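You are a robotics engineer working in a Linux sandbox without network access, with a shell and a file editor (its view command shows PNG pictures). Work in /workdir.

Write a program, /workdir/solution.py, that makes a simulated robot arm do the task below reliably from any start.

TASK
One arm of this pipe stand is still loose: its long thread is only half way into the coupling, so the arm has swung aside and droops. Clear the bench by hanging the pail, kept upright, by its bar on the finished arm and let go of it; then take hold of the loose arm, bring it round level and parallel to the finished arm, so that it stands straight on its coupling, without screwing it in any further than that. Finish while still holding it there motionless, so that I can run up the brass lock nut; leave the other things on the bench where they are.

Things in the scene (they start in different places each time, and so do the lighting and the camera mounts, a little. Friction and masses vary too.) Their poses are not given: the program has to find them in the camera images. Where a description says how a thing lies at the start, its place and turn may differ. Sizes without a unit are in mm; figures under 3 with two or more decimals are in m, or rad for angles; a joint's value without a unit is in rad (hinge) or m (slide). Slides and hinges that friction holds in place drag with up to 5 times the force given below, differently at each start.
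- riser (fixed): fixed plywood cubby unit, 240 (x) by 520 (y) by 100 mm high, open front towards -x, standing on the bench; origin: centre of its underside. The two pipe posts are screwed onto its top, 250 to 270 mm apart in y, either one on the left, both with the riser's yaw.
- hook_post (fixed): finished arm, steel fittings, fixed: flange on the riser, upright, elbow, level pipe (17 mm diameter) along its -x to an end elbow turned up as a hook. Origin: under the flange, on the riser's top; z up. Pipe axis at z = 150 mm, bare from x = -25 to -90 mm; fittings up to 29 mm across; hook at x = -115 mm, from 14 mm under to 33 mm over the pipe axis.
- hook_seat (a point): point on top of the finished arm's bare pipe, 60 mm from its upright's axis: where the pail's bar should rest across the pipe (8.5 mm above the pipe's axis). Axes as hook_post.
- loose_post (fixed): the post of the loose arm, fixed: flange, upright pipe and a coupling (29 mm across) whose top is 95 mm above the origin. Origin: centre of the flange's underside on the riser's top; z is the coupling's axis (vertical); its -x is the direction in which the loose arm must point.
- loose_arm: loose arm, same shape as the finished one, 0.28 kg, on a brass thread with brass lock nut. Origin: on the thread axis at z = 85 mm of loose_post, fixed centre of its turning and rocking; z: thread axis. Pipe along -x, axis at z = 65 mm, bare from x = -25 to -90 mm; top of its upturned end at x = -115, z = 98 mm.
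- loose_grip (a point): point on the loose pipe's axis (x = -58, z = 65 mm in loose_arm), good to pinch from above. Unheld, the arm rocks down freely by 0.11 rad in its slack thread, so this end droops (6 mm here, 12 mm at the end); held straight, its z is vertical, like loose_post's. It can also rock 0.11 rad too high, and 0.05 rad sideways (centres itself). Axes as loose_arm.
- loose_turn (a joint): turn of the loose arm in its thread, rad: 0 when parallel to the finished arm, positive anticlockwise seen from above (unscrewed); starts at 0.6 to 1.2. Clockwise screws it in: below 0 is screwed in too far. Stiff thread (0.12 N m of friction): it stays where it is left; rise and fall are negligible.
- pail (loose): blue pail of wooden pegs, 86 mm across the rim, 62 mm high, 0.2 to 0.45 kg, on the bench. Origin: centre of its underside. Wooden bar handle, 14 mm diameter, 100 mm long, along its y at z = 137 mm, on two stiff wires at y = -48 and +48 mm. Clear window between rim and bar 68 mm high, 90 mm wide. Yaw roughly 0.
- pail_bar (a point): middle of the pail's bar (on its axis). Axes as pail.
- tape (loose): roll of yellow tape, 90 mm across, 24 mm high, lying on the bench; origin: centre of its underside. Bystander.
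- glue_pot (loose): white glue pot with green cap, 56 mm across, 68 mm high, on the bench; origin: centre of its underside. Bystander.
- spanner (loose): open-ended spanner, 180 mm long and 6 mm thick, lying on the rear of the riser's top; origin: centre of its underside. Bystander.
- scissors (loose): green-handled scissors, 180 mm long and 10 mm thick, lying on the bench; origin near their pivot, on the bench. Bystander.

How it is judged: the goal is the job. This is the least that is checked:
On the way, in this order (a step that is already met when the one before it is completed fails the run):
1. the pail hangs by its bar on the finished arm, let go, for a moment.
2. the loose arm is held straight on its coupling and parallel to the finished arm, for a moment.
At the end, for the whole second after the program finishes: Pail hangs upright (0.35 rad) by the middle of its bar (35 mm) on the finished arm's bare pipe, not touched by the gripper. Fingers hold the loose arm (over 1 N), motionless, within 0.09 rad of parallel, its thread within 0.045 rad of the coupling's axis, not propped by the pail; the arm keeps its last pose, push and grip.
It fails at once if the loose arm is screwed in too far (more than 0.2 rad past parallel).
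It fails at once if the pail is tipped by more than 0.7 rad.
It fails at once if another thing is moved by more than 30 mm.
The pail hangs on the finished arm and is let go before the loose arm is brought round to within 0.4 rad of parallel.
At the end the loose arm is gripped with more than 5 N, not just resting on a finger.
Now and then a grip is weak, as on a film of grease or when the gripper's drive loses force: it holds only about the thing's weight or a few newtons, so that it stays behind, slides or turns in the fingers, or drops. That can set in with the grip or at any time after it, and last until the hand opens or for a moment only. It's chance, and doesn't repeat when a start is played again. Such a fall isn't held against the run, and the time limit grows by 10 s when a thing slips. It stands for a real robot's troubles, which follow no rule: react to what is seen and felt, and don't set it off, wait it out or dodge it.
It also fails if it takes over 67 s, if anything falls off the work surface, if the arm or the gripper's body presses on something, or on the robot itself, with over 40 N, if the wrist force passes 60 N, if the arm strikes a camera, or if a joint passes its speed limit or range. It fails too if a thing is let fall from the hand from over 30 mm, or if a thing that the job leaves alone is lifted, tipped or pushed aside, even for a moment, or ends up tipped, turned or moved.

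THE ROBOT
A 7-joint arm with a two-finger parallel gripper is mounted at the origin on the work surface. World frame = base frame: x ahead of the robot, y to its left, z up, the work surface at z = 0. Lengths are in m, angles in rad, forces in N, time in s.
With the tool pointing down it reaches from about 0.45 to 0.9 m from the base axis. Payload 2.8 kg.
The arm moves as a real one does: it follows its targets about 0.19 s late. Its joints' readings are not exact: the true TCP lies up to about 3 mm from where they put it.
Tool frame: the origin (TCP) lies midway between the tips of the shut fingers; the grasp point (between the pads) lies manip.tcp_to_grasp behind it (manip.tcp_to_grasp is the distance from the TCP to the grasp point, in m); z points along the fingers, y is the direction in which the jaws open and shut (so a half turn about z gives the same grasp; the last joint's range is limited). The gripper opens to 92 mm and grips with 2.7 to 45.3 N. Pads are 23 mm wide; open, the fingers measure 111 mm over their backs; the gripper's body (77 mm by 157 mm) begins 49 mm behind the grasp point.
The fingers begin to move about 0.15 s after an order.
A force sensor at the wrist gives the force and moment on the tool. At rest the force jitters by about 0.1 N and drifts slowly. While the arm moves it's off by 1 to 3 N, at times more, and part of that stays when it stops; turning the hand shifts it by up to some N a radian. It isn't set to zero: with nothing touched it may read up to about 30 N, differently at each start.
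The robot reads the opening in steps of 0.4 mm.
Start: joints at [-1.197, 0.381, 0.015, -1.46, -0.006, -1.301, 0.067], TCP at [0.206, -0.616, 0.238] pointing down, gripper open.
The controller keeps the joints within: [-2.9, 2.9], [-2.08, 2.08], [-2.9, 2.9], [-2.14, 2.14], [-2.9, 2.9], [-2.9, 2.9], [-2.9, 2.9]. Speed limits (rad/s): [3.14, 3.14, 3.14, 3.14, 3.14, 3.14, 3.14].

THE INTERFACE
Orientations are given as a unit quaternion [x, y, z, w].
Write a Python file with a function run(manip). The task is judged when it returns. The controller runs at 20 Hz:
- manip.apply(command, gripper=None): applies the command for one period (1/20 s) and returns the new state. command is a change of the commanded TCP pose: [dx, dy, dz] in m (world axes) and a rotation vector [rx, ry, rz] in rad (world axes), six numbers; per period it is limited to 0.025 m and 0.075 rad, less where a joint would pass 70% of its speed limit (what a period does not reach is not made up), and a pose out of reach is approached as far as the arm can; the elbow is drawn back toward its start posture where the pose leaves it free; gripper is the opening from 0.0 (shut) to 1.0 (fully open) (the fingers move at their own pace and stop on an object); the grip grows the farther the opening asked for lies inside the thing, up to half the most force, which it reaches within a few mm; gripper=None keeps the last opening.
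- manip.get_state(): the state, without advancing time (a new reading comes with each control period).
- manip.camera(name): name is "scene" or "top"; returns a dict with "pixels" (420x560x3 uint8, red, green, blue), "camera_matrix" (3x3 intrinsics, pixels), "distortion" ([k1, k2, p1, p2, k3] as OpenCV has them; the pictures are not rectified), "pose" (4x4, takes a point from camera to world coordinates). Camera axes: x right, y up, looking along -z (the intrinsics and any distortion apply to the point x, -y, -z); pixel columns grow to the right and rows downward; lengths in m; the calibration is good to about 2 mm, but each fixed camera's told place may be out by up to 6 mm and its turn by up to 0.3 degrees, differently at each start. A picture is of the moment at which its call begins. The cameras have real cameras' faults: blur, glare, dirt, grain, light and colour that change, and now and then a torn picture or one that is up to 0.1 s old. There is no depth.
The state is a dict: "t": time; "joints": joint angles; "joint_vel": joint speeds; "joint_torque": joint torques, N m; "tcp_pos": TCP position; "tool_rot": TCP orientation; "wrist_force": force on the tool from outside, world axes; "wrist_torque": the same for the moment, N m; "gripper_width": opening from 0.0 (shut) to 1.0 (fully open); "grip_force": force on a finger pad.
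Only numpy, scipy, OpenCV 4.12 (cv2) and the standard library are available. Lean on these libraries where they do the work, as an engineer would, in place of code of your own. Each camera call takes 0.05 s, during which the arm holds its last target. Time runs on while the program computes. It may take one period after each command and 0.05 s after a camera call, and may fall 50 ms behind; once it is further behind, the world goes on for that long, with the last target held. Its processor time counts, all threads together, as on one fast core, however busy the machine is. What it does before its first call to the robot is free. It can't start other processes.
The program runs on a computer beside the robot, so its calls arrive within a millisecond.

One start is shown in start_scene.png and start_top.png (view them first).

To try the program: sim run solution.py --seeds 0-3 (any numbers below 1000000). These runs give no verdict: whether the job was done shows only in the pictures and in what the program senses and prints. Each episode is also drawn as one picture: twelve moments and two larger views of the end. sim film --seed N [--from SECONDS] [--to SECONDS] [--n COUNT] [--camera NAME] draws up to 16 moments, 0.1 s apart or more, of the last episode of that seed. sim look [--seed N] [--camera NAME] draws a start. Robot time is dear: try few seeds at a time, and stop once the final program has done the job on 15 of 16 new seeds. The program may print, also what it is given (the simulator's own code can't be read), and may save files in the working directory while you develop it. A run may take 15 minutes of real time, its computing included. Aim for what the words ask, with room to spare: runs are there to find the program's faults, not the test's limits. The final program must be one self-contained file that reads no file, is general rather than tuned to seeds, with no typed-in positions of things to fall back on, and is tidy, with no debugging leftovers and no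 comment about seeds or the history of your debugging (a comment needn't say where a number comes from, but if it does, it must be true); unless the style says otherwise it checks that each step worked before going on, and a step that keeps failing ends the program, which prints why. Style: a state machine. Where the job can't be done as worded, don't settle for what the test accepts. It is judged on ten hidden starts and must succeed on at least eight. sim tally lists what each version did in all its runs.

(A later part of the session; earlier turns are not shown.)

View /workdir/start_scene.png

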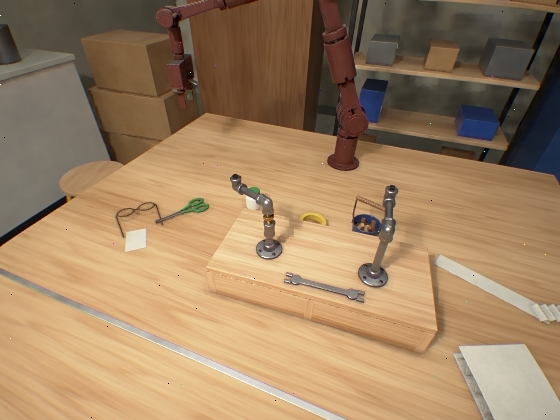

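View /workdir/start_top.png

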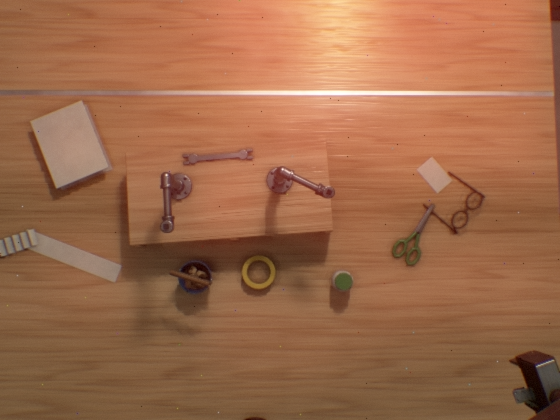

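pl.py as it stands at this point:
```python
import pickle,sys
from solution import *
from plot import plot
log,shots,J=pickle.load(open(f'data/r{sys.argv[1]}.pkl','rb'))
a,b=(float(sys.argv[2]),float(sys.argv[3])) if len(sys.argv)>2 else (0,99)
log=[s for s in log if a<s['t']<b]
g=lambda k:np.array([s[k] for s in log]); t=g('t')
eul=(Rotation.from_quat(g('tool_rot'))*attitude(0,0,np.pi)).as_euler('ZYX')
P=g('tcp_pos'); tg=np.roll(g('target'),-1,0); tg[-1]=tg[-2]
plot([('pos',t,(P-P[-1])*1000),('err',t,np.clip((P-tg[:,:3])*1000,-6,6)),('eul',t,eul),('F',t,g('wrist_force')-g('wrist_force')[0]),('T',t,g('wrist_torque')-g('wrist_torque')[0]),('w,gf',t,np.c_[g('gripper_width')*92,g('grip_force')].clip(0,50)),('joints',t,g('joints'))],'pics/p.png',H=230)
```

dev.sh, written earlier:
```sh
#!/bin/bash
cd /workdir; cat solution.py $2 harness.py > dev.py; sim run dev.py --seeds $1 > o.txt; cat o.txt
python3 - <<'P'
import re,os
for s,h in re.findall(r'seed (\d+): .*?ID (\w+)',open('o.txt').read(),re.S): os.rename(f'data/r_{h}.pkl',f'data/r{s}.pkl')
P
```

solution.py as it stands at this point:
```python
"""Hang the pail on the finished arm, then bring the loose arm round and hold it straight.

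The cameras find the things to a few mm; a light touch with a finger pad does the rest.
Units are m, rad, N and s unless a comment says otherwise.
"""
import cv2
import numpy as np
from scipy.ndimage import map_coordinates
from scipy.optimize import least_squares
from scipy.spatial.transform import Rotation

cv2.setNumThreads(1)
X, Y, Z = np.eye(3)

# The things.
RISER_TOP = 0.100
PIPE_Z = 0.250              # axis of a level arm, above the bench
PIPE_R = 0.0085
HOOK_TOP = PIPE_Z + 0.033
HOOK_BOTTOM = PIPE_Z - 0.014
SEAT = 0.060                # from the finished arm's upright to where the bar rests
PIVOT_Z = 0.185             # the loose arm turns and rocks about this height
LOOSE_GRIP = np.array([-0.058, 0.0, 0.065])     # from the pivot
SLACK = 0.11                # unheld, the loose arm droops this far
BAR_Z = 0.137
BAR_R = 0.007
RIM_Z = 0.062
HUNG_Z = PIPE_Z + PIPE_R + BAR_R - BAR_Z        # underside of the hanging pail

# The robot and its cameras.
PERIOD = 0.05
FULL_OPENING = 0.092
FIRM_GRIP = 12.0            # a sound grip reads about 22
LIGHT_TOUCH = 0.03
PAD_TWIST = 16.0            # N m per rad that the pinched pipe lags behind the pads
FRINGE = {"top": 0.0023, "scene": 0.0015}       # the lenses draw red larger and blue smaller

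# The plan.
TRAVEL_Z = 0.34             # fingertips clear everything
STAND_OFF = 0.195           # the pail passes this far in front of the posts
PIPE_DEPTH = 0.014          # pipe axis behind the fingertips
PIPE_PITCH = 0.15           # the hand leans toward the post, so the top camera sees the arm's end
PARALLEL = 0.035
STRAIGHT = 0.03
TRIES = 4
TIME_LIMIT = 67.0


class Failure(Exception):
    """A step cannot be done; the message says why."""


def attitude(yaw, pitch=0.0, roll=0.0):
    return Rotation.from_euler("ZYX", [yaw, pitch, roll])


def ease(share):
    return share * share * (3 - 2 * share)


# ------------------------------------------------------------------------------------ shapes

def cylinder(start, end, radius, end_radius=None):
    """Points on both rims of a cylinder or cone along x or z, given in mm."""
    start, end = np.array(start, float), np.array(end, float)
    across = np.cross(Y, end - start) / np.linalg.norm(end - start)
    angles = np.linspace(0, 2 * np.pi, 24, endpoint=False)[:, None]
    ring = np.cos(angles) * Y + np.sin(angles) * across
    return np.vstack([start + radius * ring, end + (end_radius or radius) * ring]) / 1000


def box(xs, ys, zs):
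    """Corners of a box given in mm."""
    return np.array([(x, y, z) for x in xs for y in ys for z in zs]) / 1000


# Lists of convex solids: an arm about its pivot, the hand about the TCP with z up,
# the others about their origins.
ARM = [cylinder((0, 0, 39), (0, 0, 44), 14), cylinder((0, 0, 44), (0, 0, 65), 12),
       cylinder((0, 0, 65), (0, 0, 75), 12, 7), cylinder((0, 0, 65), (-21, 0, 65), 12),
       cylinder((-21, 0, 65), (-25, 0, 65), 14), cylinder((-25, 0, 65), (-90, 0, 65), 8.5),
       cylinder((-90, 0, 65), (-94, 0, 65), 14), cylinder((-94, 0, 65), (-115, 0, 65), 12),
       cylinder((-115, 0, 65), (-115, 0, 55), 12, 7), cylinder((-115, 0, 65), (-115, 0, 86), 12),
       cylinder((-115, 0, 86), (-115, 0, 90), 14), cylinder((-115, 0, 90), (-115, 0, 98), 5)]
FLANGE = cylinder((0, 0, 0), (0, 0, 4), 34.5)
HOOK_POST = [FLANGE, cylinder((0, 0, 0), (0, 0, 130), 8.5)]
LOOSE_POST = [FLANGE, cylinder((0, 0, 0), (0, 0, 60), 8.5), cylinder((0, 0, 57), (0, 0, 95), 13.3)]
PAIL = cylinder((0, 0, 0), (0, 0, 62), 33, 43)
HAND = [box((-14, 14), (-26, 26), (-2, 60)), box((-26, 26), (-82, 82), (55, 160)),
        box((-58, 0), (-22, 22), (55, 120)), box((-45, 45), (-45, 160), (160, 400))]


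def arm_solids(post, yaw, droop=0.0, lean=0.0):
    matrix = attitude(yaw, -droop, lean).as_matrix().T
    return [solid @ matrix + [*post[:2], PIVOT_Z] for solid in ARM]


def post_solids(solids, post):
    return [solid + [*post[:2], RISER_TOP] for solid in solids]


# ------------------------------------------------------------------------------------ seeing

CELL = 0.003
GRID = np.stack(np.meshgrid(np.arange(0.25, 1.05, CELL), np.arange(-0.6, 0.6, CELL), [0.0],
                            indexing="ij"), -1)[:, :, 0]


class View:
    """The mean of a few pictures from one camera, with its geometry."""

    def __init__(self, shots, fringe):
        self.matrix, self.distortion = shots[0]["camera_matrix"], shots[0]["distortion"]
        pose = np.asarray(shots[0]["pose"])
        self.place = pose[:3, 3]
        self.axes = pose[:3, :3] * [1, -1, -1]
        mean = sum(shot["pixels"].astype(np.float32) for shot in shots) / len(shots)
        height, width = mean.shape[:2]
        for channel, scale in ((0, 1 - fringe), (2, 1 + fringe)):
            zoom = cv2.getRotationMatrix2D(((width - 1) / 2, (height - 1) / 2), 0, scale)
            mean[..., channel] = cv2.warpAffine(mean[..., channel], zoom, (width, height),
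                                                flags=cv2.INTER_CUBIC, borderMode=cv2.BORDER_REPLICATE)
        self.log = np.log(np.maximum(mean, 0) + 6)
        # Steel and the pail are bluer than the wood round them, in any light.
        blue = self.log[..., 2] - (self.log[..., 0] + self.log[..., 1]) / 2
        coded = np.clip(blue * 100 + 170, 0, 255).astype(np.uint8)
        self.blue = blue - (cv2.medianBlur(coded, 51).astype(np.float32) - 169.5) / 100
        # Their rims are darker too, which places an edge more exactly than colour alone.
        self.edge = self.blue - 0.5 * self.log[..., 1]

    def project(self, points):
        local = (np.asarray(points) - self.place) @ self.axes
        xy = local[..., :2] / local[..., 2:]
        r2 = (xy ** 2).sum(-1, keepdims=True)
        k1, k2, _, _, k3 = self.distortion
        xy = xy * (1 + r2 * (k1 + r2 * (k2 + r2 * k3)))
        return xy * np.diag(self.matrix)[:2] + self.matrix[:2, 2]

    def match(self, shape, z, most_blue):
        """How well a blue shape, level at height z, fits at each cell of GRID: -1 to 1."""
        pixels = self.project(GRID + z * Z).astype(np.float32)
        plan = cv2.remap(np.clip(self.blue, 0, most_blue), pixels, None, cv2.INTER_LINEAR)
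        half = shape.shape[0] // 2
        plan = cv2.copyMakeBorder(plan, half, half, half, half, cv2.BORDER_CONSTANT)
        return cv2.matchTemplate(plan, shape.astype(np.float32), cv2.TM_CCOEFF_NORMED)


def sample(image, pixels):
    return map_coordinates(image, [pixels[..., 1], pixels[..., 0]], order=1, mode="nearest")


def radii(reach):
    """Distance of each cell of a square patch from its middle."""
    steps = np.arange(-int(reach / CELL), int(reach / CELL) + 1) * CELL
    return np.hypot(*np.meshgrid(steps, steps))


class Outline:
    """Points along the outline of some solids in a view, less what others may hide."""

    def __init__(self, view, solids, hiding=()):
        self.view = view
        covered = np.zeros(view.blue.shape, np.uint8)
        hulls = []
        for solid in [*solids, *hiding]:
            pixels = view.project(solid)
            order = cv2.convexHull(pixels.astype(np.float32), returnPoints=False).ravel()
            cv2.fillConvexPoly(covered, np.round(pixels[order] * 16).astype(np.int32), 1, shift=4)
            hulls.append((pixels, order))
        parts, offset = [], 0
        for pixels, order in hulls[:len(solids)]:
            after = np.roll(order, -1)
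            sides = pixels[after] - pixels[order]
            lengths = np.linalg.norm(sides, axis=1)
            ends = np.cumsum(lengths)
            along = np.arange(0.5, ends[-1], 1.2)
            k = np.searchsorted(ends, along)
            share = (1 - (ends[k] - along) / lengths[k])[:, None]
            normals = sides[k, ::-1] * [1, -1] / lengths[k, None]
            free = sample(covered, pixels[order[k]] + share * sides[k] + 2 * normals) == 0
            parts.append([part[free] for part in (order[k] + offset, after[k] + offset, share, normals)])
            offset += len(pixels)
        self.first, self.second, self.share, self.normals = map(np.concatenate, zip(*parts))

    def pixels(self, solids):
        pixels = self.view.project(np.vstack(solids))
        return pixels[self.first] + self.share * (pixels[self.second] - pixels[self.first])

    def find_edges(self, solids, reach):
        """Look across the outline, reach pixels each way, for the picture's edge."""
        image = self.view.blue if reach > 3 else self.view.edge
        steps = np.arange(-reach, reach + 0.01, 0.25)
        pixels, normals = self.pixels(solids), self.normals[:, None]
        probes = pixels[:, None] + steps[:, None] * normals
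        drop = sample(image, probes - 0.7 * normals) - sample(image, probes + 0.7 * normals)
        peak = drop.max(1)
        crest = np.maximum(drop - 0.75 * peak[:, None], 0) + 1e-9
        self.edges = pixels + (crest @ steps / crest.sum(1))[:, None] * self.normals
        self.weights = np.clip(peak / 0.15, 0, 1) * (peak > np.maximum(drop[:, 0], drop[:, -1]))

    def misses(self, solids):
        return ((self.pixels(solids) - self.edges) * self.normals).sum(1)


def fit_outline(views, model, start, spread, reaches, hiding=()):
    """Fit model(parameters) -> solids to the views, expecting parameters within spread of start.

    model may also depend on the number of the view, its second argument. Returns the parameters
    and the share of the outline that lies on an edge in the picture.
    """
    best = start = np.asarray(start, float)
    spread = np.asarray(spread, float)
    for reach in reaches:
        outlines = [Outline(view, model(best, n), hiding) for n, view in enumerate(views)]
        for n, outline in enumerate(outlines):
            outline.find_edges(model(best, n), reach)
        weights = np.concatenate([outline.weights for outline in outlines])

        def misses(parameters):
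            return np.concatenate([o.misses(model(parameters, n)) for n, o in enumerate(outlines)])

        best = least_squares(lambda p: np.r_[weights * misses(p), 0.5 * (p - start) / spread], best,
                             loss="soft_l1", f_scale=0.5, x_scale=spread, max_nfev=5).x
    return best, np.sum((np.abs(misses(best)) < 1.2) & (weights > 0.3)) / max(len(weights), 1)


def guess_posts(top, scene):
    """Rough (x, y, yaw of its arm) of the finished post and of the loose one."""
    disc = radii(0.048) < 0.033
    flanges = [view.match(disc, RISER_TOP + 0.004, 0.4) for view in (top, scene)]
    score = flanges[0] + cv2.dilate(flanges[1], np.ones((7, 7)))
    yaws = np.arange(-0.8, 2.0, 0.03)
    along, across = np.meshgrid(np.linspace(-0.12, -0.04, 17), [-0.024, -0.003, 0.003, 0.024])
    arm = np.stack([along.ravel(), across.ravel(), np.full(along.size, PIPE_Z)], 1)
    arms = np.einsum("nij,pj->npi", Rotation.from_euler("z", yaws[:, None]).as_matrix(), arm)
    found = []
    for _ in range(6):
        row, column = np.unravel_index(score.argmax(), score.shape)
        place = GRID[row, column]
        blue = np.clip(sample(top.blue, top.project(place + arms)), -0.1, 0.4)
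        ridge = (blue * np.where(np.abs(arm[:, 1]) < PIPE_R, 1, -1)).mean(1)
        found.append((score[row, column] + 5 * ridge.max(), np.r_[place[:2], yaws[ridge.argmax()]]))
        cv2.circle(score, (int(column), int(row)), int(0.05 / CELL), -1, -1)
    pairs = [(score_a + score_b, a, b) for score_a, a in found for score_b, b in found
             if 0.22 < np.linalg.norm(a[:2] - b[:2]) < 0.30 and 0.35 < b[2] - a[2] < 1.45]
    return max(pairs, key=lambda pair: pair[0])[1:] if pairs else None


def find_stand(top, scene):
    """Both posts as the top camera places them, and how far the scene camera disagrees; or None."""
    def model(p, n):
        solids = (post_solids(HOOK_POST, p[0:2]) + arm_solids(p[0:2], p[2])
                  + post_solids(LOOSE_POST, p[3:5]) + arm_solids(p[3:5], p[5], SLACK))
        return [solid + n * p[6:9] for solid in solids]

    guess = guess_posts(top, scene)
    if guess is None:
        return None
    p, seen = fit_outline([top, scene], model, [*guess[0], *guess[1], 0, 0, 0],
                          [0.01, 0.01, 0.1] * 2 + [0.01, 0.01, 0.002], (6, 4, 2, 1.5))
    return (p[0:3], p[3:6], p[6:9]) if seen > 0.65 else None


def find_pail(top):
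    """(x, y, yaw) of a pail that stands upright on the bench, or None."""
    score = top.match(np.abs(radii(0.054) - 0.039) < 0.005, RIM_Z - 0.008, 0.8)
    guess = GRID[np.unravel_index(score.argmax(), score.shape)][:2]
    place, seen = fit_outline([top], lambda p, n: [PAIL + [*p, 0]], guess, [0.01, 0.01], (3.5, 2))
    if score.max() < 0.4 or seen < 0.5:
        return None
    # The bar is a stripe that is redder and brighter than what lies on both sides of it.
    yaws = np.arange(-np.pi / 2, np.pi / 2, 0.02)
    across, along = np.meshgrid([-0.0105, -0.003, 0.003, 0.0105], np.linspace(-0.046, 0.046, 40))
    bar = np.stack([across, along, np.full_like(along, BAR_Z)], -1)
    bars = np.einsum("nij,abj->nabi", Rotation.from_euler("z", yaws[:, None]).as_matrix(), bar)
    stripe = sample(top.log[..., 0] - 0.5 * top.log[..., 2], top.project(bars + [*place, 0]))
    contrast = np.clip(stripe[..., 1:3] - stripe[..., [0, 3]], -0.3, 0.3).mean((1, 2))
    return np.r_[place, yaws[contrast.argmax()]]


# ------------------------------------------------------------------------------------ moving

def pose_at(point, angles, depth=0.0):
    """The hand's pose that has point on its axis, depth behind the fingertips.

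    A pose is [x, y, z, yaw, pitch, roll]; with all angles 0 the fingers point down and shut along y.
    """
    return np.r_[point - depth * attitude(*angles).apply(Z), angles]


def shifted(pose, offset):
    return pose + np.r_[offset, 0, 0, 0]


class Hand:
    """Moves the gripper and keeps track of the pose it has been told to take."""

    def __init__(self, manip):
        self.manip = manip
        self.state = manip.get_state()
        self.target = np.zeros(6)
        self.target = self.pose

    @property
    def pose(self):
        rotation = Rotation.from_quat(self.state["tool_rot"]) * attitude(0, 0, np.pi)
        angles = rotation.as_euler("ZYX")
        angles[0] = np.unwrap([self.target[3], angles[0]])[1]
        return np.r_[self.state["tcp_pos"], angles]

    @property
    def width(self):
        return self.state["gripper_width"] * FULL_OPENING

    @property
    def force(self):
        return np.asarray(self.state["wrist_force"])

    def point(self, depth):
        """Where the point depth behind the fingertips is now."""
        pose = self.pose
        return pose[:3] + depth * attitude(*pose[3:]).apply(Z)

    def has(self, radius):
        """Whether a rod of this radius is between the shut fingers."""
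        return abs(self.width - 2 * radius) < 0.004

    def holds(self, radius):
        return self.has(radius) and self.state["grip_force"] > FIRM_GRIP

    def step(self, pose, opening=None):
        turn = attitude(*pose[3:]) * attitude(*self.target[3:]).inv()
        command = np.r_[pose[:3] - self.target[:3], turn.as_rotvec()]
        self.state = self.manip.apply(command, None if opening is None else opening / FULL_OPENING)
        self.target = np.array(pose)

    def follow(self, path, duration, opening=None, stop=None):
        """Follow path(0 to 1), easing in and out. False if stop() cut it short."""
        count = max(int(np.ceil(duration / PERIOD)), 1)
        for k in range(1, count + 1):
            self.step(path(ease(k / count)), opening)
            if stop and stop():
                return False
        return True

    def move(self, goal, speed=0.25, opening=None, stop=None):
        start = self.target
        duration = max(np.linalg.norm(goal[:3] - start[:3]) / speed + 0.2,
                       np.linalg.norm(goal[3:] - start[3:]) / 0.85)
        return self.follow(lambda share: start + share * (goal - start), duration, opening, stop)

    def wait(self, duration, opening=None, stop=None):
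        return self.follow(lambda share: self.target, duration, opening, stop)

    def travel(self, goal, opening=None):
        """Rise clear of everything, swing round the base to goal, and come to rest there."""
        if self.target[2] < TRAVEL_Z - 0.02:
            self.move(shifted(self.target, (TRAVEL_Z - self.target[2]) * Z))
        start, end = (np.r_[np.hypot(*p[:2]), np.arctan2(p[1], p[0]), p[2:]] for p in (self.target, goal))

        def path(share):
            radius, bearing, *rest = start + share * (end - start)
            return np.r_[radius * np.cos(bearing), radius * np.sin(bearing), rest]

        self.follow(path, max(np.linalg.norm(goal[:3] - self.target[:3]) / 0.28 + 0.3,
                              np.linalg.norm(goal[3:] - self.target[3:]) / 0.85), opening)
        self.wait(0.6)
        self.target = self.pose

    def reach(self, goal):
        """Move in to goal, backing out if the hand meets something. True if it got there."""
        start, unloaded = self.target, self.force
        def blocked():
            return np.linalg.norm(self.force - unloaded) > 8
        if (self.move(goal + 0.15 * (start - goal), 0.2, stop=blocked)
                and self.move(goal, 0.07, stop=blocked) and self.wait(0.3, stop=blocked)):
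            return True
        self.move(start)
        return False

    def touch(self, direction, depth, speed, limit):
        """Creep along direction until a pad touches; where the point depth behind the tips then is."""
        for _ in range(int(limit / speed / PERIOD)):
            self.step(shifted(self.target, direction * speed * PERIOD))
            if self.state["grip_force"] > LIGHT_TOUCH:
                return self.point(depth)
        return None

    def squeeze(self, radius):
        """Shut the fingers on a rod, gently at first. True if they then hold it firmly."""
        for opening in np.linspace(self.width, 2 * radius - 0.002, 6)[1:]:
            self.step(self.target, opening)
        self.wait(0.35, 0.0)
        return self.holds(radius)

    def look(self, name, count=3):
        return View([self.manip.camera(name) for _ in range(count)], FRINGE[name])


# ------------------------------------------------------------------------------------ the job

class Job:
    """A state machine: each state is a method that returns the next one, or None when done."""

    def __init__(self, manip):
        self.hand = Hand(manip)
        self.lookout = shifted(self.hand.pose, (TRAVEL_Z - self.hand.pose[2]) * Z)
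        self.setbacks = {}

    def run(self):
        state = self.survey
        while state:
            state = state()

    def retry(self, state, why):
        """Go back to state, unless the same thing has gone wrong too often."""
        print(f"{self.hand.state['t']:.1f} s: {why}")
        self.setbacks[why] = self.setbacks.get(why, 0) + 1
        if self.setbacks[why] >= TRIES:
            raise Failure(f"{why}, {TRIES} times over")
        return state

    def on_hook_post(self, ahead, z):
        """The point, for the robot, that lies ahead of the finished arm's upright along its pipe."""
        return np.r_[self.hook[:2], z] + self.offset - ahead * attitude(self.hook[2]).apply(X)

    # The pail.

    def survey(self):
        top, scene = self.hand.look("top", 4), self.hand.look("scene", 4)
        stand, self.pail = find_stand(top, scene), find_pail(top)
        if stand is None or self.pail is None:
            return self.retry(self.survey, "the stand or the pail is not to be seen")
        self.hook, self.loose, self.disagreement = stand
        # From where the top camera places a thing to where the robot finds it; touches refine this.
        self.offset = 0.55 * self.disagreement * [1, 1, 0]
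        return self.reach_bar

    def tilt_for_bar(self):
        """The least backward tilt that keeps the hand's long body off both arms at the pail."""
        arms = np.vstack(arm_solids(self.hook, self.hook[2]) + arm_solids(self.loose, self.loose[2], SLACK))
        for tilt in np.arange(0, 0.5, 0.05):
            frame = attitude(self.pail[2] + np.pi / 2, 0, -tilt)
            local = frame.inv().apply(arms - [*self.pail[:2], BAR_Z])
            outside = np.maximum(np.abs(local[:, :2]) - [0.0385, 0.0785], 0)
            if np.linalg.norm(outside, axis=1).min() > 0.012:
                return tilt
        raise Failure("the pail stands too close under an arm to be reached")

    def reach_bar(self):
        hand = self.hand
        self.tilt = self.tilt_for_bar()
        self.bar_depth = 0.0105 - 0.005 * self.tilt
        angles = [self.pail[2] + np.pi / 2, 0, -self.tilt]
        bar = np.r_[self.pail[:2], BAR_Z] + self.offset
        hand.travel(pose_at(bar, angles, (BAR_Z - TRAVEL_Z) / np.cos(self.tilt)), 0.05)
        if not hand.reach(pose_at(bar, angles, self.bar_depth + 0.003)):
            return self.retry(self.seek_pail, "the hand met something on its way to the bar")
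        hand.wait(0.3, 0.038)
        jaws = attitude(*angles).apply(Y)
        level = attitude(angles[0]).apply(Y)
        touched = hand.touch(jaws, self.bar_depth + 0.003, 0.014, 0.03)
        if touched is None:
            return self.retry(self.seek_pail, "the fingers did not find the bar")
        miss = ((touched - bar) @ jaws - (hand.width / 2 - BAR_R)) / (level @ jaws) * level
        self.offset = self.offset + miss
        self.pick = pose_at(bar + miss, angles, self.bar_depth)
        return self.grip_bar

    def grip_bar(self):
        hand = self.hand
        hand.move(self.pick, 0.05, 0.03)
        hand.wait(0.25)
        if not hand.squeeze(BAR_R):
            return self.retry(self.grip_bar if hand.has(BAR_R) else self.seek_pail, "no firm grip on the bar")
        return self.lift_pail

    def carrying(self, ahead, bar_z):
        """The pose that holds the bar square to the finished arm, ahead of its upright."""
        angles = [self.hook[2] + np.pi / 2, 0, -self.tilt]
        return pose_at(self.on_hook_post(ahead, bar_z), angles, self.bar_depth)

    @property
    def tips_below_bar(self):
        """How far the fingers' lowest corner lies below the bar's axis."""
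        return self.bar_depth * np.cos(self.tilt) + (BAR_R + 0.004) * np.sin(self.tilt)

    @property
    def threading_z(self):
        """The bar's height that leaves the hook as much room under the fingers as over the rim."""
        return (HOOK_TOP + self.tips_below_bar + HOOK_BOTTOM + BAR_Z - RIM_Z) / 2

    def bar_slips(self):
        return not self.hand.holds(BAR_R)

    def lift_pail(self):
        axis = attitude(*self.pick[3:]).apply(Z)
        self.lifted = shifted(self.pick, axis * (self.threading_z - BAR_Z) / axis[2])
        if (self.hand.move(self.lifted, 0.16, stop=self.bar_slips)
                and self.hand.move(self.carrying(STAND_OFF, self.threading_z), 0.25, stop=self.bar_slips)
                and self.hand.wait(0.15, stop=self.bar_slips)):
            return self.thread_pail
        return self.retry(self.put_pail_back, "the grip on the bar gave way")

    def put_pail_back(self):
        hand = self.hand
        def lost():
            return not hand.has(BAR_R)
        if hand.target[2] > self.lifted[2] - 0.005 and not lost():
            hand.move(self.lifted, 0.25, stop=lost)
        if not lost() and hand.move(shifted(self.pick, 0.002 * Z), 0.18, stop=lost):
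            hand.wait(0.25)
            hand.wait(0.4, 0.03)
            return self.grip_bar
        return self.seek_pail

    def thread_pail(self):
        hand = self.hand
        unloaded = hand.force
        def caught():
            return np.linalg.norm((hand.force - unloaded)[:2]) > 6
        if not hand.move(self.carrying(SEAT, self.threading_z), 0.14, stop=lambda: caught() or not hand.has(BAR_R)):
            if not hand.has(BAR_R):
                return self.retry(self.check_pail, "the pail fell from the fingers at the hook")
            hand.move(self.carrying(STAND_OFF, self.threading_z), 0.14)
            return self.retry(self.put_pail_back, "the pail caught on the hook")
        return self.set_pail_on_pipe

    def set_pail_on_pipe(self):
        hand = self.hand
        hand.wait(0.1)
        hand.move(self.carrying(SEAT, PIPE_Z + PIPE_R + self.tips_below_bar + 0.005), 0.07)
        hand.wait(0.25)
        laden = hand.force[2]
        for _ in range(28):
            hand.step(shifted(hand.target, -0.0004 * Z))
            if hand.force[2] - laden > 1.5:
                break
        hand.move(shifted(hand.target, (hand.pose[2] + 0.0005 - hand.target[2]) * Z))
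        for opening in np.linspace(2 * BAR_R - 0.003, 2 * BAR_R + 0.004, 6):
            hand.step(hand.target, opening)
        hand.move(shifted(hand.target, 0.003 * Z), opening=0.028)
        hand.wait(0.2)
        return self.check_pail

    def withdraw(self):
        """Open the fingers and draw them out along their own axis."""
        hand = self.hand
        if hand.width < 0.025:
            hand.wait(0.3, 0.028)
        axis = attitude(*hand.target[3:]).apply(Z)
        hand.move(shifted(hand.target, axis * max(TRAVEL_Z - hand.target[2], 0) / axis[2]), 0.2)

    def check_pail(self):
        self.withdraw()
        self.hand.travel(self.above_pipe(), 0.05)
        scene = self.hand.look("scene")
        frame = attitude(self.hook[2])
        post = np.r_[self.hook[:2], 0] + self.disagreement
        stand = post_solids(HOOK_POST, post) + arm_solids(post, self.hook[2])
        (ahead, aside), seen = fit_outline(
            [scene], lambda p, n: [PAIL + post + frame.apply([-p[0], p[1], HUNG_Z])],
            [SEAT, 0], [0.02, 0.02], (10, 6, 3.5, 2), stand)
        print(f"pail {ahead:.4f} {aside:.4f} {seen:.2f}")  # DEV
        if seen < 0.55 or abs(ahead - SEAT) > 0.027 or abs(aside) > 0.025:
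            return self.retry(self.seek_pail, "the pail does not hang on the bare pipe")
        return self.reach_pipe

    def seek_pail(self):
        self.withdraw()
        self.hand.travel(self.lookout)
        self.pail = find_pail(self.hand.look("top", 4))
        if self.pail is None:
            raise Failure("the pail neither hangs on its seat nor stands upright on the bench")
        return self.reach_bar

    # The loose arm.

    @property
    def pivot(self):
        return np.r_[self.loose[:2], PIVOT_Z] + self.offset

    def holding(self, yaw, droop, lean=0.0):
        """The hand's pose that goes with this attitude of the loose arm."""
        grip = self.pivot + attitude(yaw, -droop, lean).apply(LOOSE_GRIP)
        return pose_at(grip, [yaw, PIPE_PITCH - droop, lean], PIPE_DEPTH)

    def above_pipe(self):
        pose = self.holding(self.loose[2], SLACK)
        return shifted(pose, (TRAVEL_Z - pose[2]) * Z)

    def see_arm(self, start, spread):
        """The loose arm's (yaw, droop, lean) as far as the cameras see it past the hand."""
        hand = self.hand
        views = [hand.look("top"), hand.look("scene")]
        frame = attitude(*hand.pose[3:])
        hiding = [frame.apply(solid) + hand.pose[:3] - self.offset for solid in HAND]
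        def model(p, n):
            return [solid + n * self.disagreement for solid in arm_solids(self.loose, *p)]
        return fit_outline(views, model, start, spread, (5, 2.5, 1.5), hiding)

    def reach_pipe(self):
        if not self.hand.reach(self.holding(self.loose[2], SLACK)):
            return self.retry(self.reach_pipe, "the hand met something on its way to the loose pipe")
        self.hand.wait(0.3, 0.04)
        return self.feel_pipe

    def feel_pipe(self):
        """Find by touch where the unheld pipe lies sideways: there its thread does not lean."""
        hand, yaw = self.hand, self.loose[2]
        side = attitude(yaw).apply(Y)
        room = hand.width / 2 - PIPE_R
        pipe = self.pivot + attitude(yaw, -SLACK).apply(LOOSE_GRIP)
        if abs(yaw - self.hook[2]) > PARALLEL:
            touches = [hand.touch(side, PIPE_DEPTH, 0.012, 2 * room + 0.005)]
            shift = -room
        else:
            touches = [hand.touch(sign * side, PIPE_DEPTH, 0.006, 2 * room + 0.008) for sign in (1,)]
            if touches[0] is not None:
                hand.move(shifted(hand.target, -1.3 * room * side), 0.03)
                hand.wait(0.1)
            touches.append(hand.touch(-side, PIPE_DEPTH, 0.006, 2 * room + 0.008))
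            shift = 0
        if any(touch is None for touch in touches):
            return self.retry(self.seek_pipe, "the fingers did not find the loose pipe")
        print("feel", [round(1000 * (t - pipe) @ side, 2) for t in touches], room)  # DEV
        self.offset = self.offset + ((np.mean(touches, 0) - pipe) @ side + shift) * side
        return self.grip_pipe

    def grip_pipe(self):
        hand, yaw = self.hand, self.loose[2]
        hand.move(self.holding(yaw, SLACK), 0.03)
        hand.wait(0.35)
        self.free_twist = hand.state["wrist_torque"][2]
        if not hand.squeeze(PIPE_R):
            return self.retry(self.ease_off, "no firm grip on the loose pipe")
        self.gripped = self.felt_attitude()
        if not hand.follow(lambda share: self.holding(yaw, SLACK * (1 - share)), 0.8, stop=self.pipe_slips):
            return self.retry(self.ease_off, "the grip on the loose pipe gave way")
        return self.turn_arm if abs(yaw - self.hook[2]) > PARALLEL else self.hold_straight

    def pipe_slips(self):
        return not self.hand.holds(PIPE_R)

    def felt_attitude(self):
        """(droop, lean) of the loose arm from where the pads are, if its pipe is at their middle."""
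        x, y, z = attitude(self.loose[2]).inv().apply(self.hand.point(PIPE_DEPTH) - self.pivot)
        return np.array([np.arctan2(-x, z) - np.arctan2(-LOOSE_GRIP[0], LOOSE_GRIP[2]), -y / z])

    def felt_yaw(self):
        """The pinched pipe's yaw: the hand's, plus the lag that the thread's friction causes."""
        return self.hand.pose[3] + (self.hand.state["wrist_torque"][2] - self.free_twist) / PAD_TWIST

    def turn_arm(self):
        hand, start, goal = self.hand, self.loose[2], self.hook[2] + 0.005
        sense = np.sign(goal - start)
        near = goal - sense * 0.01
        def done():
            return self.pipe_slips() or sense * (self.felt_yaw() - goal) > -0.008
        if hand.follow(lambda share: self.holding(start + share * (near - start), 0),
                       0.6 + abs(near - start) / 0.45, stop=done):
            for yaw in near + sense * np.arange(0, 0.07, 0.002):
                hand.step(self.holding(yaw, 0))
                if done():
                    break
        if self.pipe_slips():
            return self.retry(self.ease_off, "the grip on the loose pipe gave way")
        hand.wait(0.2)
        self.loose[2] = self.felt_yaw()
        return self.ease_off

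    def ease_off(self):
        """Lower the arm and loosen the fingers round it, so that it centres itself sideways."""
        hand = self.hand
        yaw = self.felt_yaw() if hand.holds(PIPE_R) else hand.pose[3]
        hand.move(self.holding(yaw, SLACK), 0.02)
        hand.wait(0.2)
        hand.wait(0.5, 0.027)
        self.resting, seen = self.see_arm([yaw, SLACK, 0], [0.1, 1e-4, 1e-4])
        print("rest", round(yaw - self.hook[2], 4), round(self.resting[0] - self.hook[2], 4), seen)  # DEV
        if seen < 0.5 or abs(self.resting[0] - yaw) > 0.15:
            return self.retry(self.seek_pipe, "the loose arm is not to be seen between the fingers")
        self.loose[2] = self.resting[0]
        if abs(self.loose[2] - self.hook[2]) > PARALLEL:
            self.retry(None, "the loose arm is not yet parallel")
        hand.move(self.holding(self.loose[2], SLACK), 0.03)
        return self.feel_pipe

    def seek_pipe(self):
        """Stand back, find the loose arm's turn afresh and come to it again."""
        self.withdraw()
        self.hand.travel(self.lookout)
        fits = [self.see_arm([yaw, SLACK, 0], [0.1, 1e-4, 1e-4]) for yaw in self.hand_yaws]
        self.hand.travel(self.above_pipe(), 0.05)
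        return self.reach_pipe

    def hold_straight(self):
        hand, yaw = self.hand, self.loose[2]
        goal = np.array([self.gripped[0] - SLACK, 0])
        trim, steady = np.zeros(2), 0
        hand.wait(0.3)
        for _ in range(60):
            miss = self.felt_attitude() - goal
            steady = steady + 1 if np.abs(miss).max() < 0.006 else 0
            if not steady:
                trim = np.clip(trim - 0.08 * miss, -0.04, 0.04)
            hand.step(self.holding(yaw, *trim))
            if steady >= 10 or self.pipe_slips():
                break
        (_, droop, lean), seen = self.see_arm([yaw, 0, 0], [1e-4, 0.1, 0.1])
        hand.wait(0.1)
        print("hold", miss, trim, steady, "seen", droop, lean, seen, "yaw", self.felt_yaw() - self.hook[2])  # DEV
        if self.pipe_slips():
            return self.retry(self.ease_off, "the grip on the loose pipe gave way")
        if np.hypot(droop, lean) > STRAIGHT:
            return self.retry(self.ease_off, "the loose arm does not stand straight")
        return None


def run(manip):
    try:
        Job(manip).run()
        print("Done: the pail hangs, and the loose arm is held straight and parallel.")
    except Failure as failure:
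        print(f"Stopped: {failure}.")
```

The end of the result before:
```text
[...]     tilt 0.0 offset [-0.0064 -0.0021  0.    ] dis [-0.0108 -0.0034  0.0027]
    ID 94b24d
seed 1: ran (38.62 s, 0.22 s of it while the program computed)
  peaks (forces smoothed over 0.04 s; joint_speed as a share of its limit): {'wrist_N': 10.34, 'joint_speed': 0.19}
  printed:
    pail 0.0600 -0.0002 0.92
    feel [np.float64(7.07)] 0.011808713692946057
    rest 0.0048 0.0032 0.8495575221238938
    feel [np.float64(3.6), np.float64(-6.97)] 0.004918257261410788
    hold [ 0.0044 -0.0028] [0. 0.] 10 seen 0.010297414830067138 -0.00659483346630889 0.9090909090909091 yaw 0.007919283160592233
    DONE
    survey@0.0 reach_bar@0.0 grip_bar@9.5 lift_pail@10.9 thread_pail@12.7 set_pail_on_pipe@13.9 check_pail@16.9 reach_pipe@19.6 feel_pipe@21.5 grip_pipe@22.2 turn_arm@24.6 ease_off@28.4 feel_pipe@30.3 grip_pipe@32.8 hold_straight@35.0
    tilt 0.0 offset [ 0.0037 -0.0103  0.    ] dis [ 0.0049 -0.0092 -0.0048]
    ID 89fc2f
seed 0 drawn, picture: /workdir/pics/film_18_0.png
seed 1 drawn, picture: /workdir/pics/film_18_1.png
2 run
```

```bash
cd /workdir; python3 pl.py 1 7 40; sim film --seed 1 --from 7 --to 18 --n 16
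```

View /workdir/pics/film_18_1.png

View /workdir/pics/p.png

```text
picture: /workdir/pics/part_0_1.png
```

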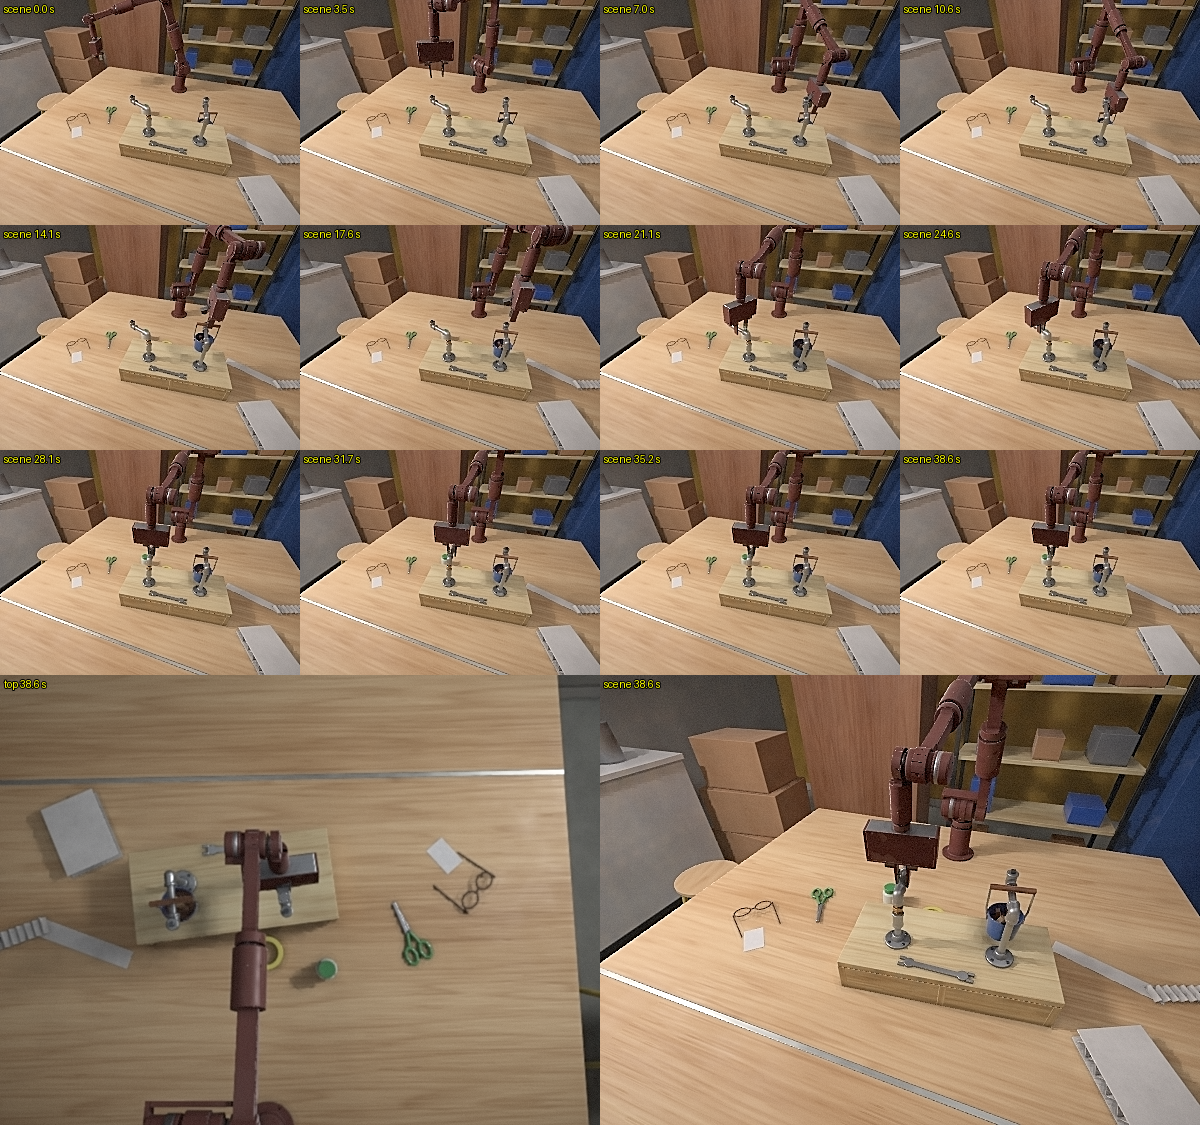

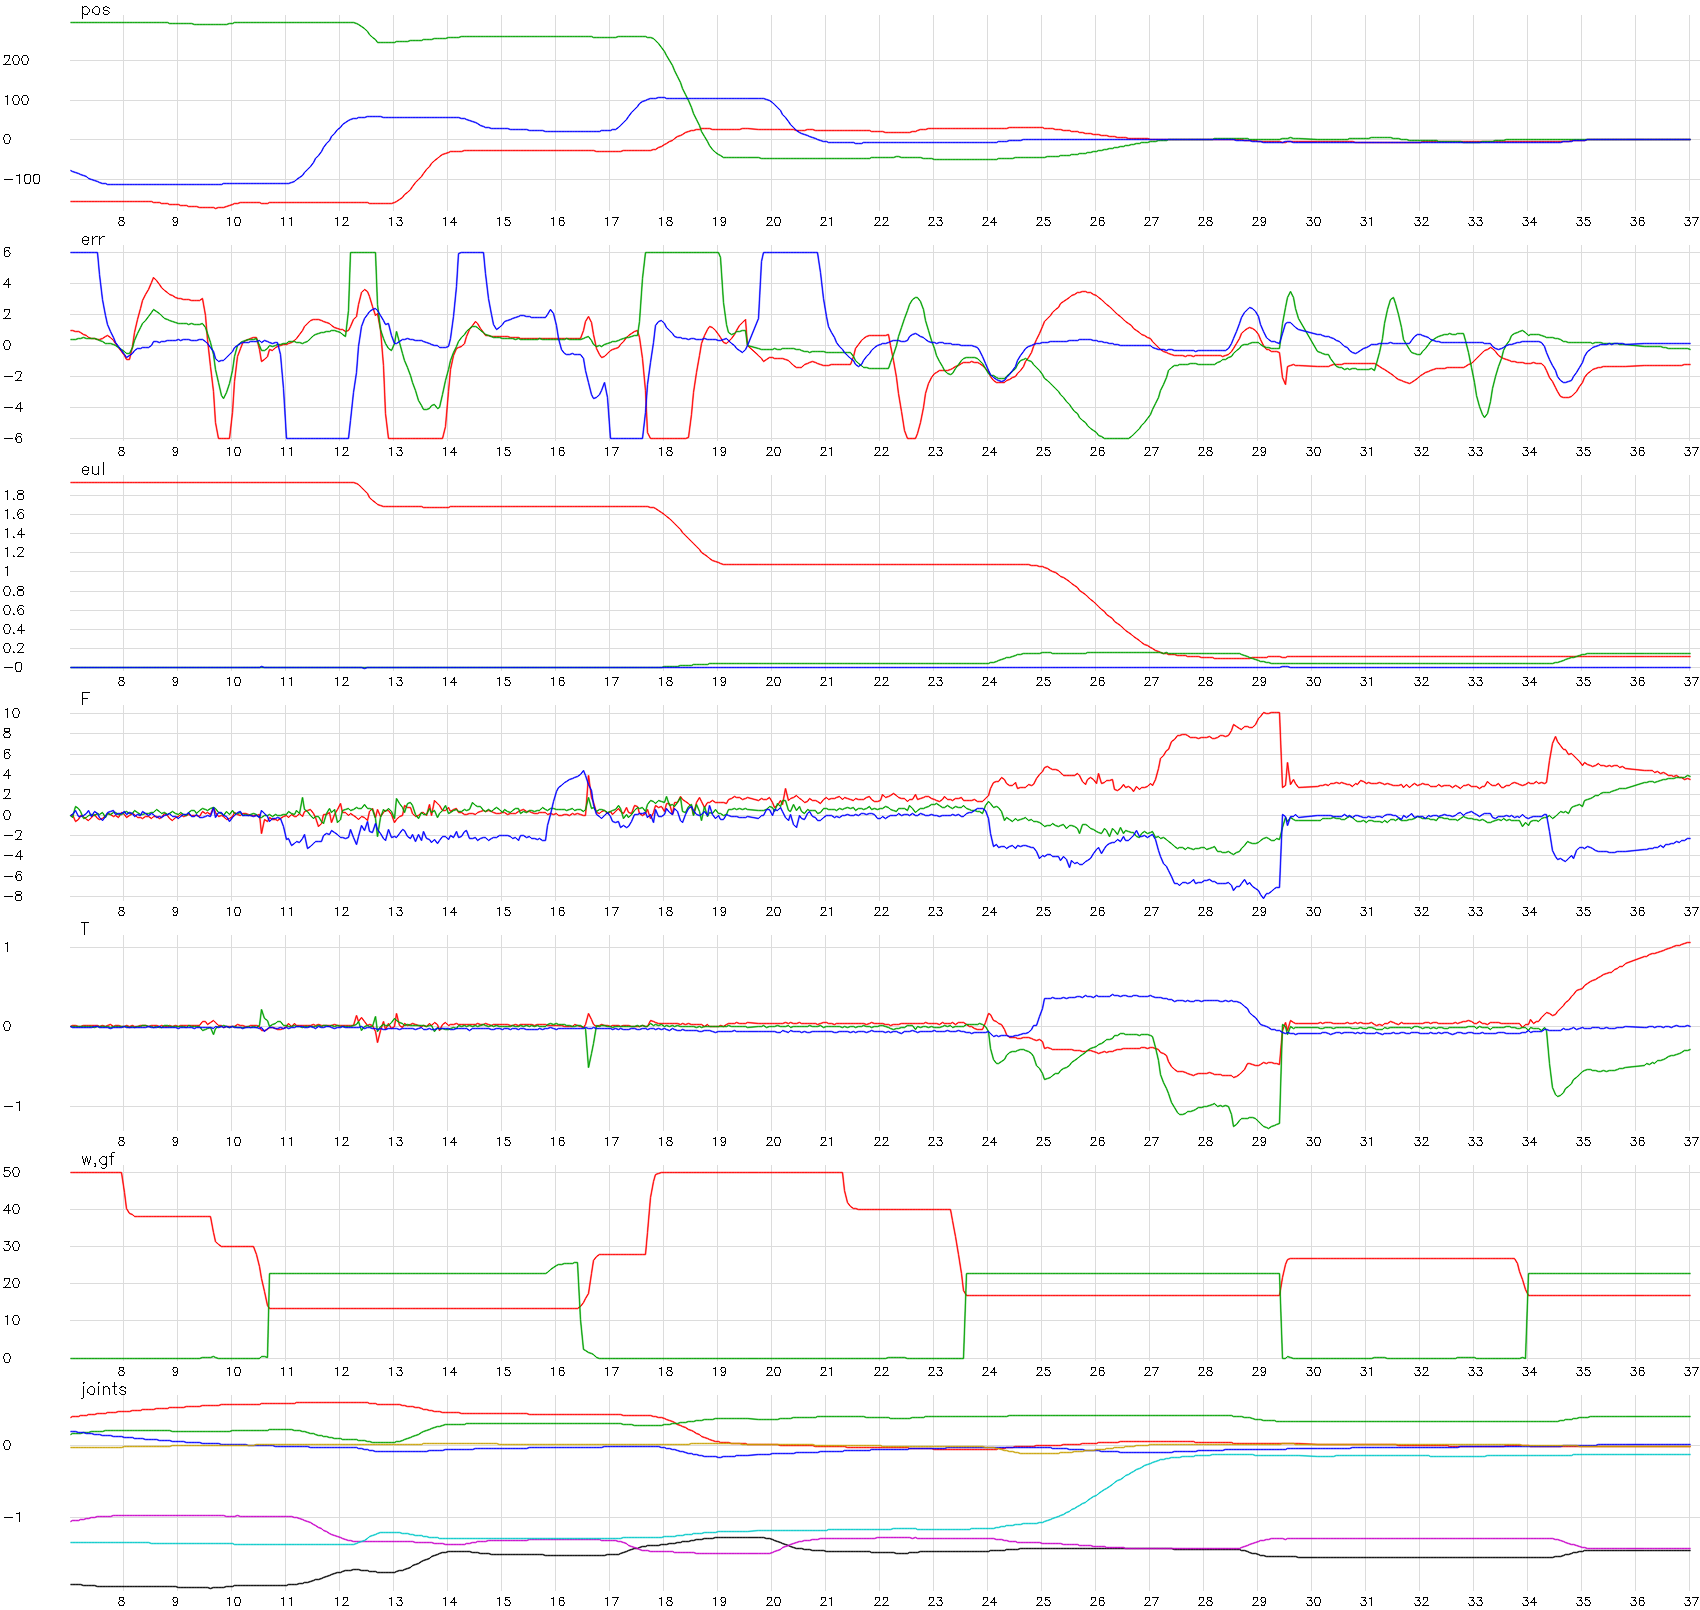

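```bash
cd /workdir; python3 - <<'E'
s=open('solution.py').read()
def rep(a,b):
    global s
    assert s.count(a)==1,a
    s=s.replace(a,b)
a=s.index("def guess_posts"); b=s.index("    pairs = [")
s=s[:a]+'''def guess_yaw(top, post):
    """Rough yaw of the arm on a post, and how clearly it stands out."""
    yaws = np.arange(-0.8, 2.0, 0.03)
    along, across = np.meshgrid(np.linspace(-0.12, -0.04, 17), [-0.024, -0.003, 0.003, 0.024])
    arm = np.stack([along, across, np.full_like(along, PIPE_Z)], -1)
    blue = np.clip(sample(top.blue, top.project(turned(arm, yaws) + [*post[:2], 0])), -0.1, 0.4)
    ridge = (blue[:, 1:3] - blue[:, [0, 3]]).mean((1, 2))
    return yaws[ridge.argmax()], ridge.max()


def guess_posts(top, scene):
    """Rough (x, y, yaw of its arm) of the finished post and of the loose one, or None."""
    disc = radii(0.048) < 0.033
    flanges = [view.match(disc, RISER_TOP + 0.004, 0.4) for view in (top, scene)]
    score = flanges[0] + cv2.dilate(flanges[1], np.ones((7, 7)))
    found = []
    for _ in range(6):
        row, column = np.unravel_index(score.argmax(), score.shape)
        yaw, ridge = guess_yaw(top, GRID[row, column])
        found.append((score[row, column] + 2.5 * ridge, np.r_[GRID[row, column, :2], yaw]))
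        cv2.circle(score, (int(column), int(row)), int(0.05 / CELL), -1, -1)
'''+s[b:]
rep('''    bars = np.einsum("nij,abj->nabi", Rotation.from_euler("z", yaws[:, None]).as_matrix(), bar)
''','')
rep("top.project(bars + [*place, 0])","top.project(turned(bar, yaws) + [*place, 0])")
rep('''def ease(share):''','''def turned(points, yaws):
    """One copy of the points for each yaw."""
    return np.einsum("nij,...j->n...i", Rotation.from_euler("z", yaws[:, None]).as_matrix(), points)


def ease(share):''')
rep('''        self.wait(0.6)
        self.target = self.pose
''','''        self.wait(0.4)
        if not self.anchored or np.abs(self.pose - self.target).max() > 0.005:
            # Commands are changes, so only a pose read at rest tells what has been commanded.
            self.wait(0.5)
            self.target, self.anchored = self.pose, True
''')
rep('''        self.target = self.pose

    @property
    def pose''','''        self.target = self.pose
        self.anchored = False

    @property
    def pose''')
rep('''        fits = [self.see_arm([yaw, SLACK, 0], [0.1, 1e-4, 1e-4]) for yaw in self.hand_yaws]
''','''        guess, _ = guess_yaw(self.hand.look("top"), self.loose)
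        (self.loose[2], _, _), seen = self.see_arm([guess, SLACK, 0], [0.1, 1e-4, 1e-4])
        if seen < 0.5:
            return self.retry(self.seek_pipe, "the loose arm is not to be seen")
''')
rep('self.retry(self.reach_pipe, "the hand met','self.retry(self.seek_pipe, "the hand met')
rep("hand.pose[2] + 0.0005 -","hand.pose[2] + 0.001 -")
open('solution.py','w').write(s)
E
./dev.sh 2-7
```

```text
seed 2: ran (44.43 s, 0.28 s of it while the program computed)
  peaks (forces smoothed over 0.04 s; joint_speed as a share of its limit): {'wrist_N': 10.99, 'joint_speed': 0.23}
  printed:
    pail 0.0581 0.0014 0.99
    feel [np.float64(10.23)] 0.011808713692946057
    rest 0.0055 0.0682 0.6513761467889908
    29.3 s: the loose arm is not yet parallel
    feel [np.float64(7.68)] 0.004918257261410788
    rest 0.0061 -0.0057 0.7714285714285715
    feel [np.float64(2.64), np.float64(-7.35)] 0.004918257261410788
    hold [ 0.0028 -0.004 ] [0. 0.] 10 seen 0.00744048283466043 -0.022716733933103524 0.904 yaw -0.012326092836856206
    DONE
    survey@0.0 reach_bar@0.0 grip_bar@9.3 lift_pail@10.7 thread_pail@12.6 set_pail_on_pipe@13.8 check_pail@16.7 reach_pipe@19.2 feel_pipe@21.1 grip_pipe@22.1 turn_arm@24.6 ease_off@27.9 feel_pipe@29.9 grip_pipe@30.8 turn_arm@33.0 ease_off@34.3 feel_pipe@36.2 grip_pipe@38.6 hold_straight@40.8
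    tilt 0.0 offset [-0.009  -0.0004  0.    ] dis [-0.0135  0.0005 -0.0078]
    ID 2c2d0c
seed 3: ran (52.33 s, 0.23 s of it while the program computed)
  peaks (forces smoothed over 0.04 s; joint_speed as a share of its limit): {'wrist_N': 6.35, 'joint_speed': 0.27}
  printed:
    10.7 s: the grip on the bar gave way
    pail 0.0590 -0.0001 0.91
    feel [np.float64(10.71)] 0.011808713692946057
    rest 0.0073 0.0106 0.9428571428571428
    feel [np.float64(5.61), np.float64(-3.77)] 0.004918257261410788
    hold [ 0.0019 -0.0029] [-0.0011  0.0015] 10 seen 0.008294007281488562 -0.010775499129977342 0.9833333333333333 yaw 0.012690043853259472
    DONE
    survey@0.0 reach_bar@0.0 grip_bar@8.9 lift_pail@10.3 put_pail_back@10.7 seek_pail@10.7 reach_bar@15.5 grip_bar@22.6 lift_pail@24.0 thread_pail@26.9 set_pail_on_pipe@28.1 check_pail@31.0 reach_pipe@33.4 feel_pipe@35.3 grip_pipe@36.4 turn_arm@38.9 ease_off@41.8 feel_pipe@43.7 grip_pipe@46.4 hold_straight@48.6
    tilt 0.0 offset [-0.0041  0.0032  0.    ] dis [-0.0034  0.0041 -0.0044]
    ID 1d444c
seed 4: ran (38.35 s, 0.2 s of it while the program computed)
  peaks (forces smoothed over 0.04 s; joint_speed as a share of its limit): {'wrist_N': 6.63, 'joint_speed': 0.27}
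  printed:
    pail 0.0591 0.0011 0.91
    feel [np.float64(9.65)] 0.011808713692946057
    rest 0.0055 0.0059 0.9826086956521739
    feel [np.float64(5.36), np.float64(-4.48)] 0.004918257261410788
    hold [ 0.0006 -0.0014] [-0.0018  0.0051] 10 seen -0.00310613057764918 -0.007072953921828157 0.9774436090225563 yaw 0.011432883715529335
    DONE
    survey@0.0 reach_bar@0.0 grip_bar@9.2 lift_pail@10.6 thread_pail@12.8 set_pail_on_pipe@13.9 check_pail@16.9 reach_pipe@19.2 feel_pipe@21.1 grip_pipe@22.1 turn_arm@24.6 ease_off@27.6 feel_pipe@29.6 grip_pipe@32.2 hold_straight@34.4
    tilt 0.0 offset [ 0.0021 -0.001   0.    ] dis [0.0022 0.0006 0.0039]
    ID 7dcc27
seed 5: ran (38.47 s, 0.17 s of it while the program computed)
  peaks (forces smoothed over 0.04 s; joint_speed as a share of its limit): {'wrist_N': 9.38, 'joint_speed': 0.5}
  printed:
    pail 0.0572 -0.0002 0.97
    feel [np.float64(11.01)] 0.011808713692946057
    rest 0.0034 0.002 0.9481481481481482
    feel [np.float64(4.66), np.float64(-5.12)] 0.004918257261410788
    hold [ 0.001  -0.0027] [-0.0005  0.0028] 10 seen 0.006459551088527096 -0.007170613893228473 0.9411764705882353 yaw 0.009075792205935178
    DONE
    survey@0.0 reach_bar@0.0 grip_bar@9.3 lift_pail@10.7 thread_pail@13.5 set_pail_on_pipe@14.7 check_pail@17.7 reach_pipe@19.8 feel_pipe@21.7 grip_pipe@22.8 turn_arm@25.2 ease_off@28.0 feel_pipe@29.9 grip_pipe@32.4 hold_straight@34.6
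    tilt 0.0 offset [-0.0006 -0.0019  0.    ] dis [ 0.0013 -0.0024  0.0012]
    ID b0ab65
seed 6: ran (38.98 s, 0.23 s of it while the program computed)
  peaks (forces smoothed over 0.04 s; joint_speed as a share of its limit): {'wrist_N': 7.24, 'joint_speed': 0.45}
  printed:
    pail 0.0555 0.0011 0.92
    feel [np.float64(12.05)] 0.011808713692946057
    rest 0.0039 0.0287 0.968503937007874
    feel [np.float64(5.08), np.float64(-4.52)] 0.004918257261410788
    hold [-0.     -0.0019] [0. 0.] 10 seen -0.0038747159089982256 -0.008680791993175887 0.96875 yaw 0.022124811250499983
    DONE
    survey@0.0 reach_bar@0.0 grip_bar@9.5 lift_pail@10.9 thread_pail@13.6 set_pail_on_pipe@14.8 check_pail@17.7 reach_pipe@19.8 feel_pipe@21.7 grip_pipe@22.9 turn_arm@25.3 ease_off@28.6 feel_pipe@30.5 grip_pipe@33.2 hold_straight@35.4
    tilt 0.0 offset [0.0002 0.0009 0.    ] dis [ 0.0028  0.0017 -0.0007]
    ID 7b2b9a
seed 7: ran (38.94 s, 0.24 s of it while the program computed)
  peaks (forces smoothed over 0.04 s; joint_speed as a share of its limit): {'wrist_N': 11.75, 'joint_speed': 0.19}
  printed:
    pail 0.0573 0.0003 0.92
    feel [np.float64(12.12)] 0.011808713692946057
    rest 0.0062 0.0056 0.9809523809523809
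    feel [np.float64(3.93), np.float64(-6.56)] 0.004918257261410788
    hold [ 0.0003 -0.0014] [-0.0012  0.0037] 10 seen -0.002967350947215421 0.002042158577672805 0.9917355371900827 yaw 0.011075258985438277
    DONE
    survey@0.0 reach_bar@0.0 grip_bar@9.1 lift_pail@10.5 thread_pail@12.4 set_pail_on_pipe@13.6 check_pail@16.5 reach_pipe@19.0 feel_pipe@20.9 grip_pipe@22.1 turn_arm@24.5 ease_off@28.4 feel_pipe@30.3 grip_pipe@32.8 hold_straight@35.0
    tilt 0.0 offset [-0.001   0.0011  0.    ] dis [-0.0027  0.0043  0.    ]
    ID 7488d1
seed 2 drawn, picture: /workdir/pics/film_24_2.png
seed 3 drawn, picture: /workdir/pics/film_24_3.png
seed 4 drawn, picture: /workdir/pics/film_24_4.png
seed 5 drawn, picture: /workdir/pics/film_24_5.png
seed 6 drawn, picture: /workdir/pics/film_24_6.png
seed 7 drawn, picture: /workdir/pics/film_24_7.png
6 run
```

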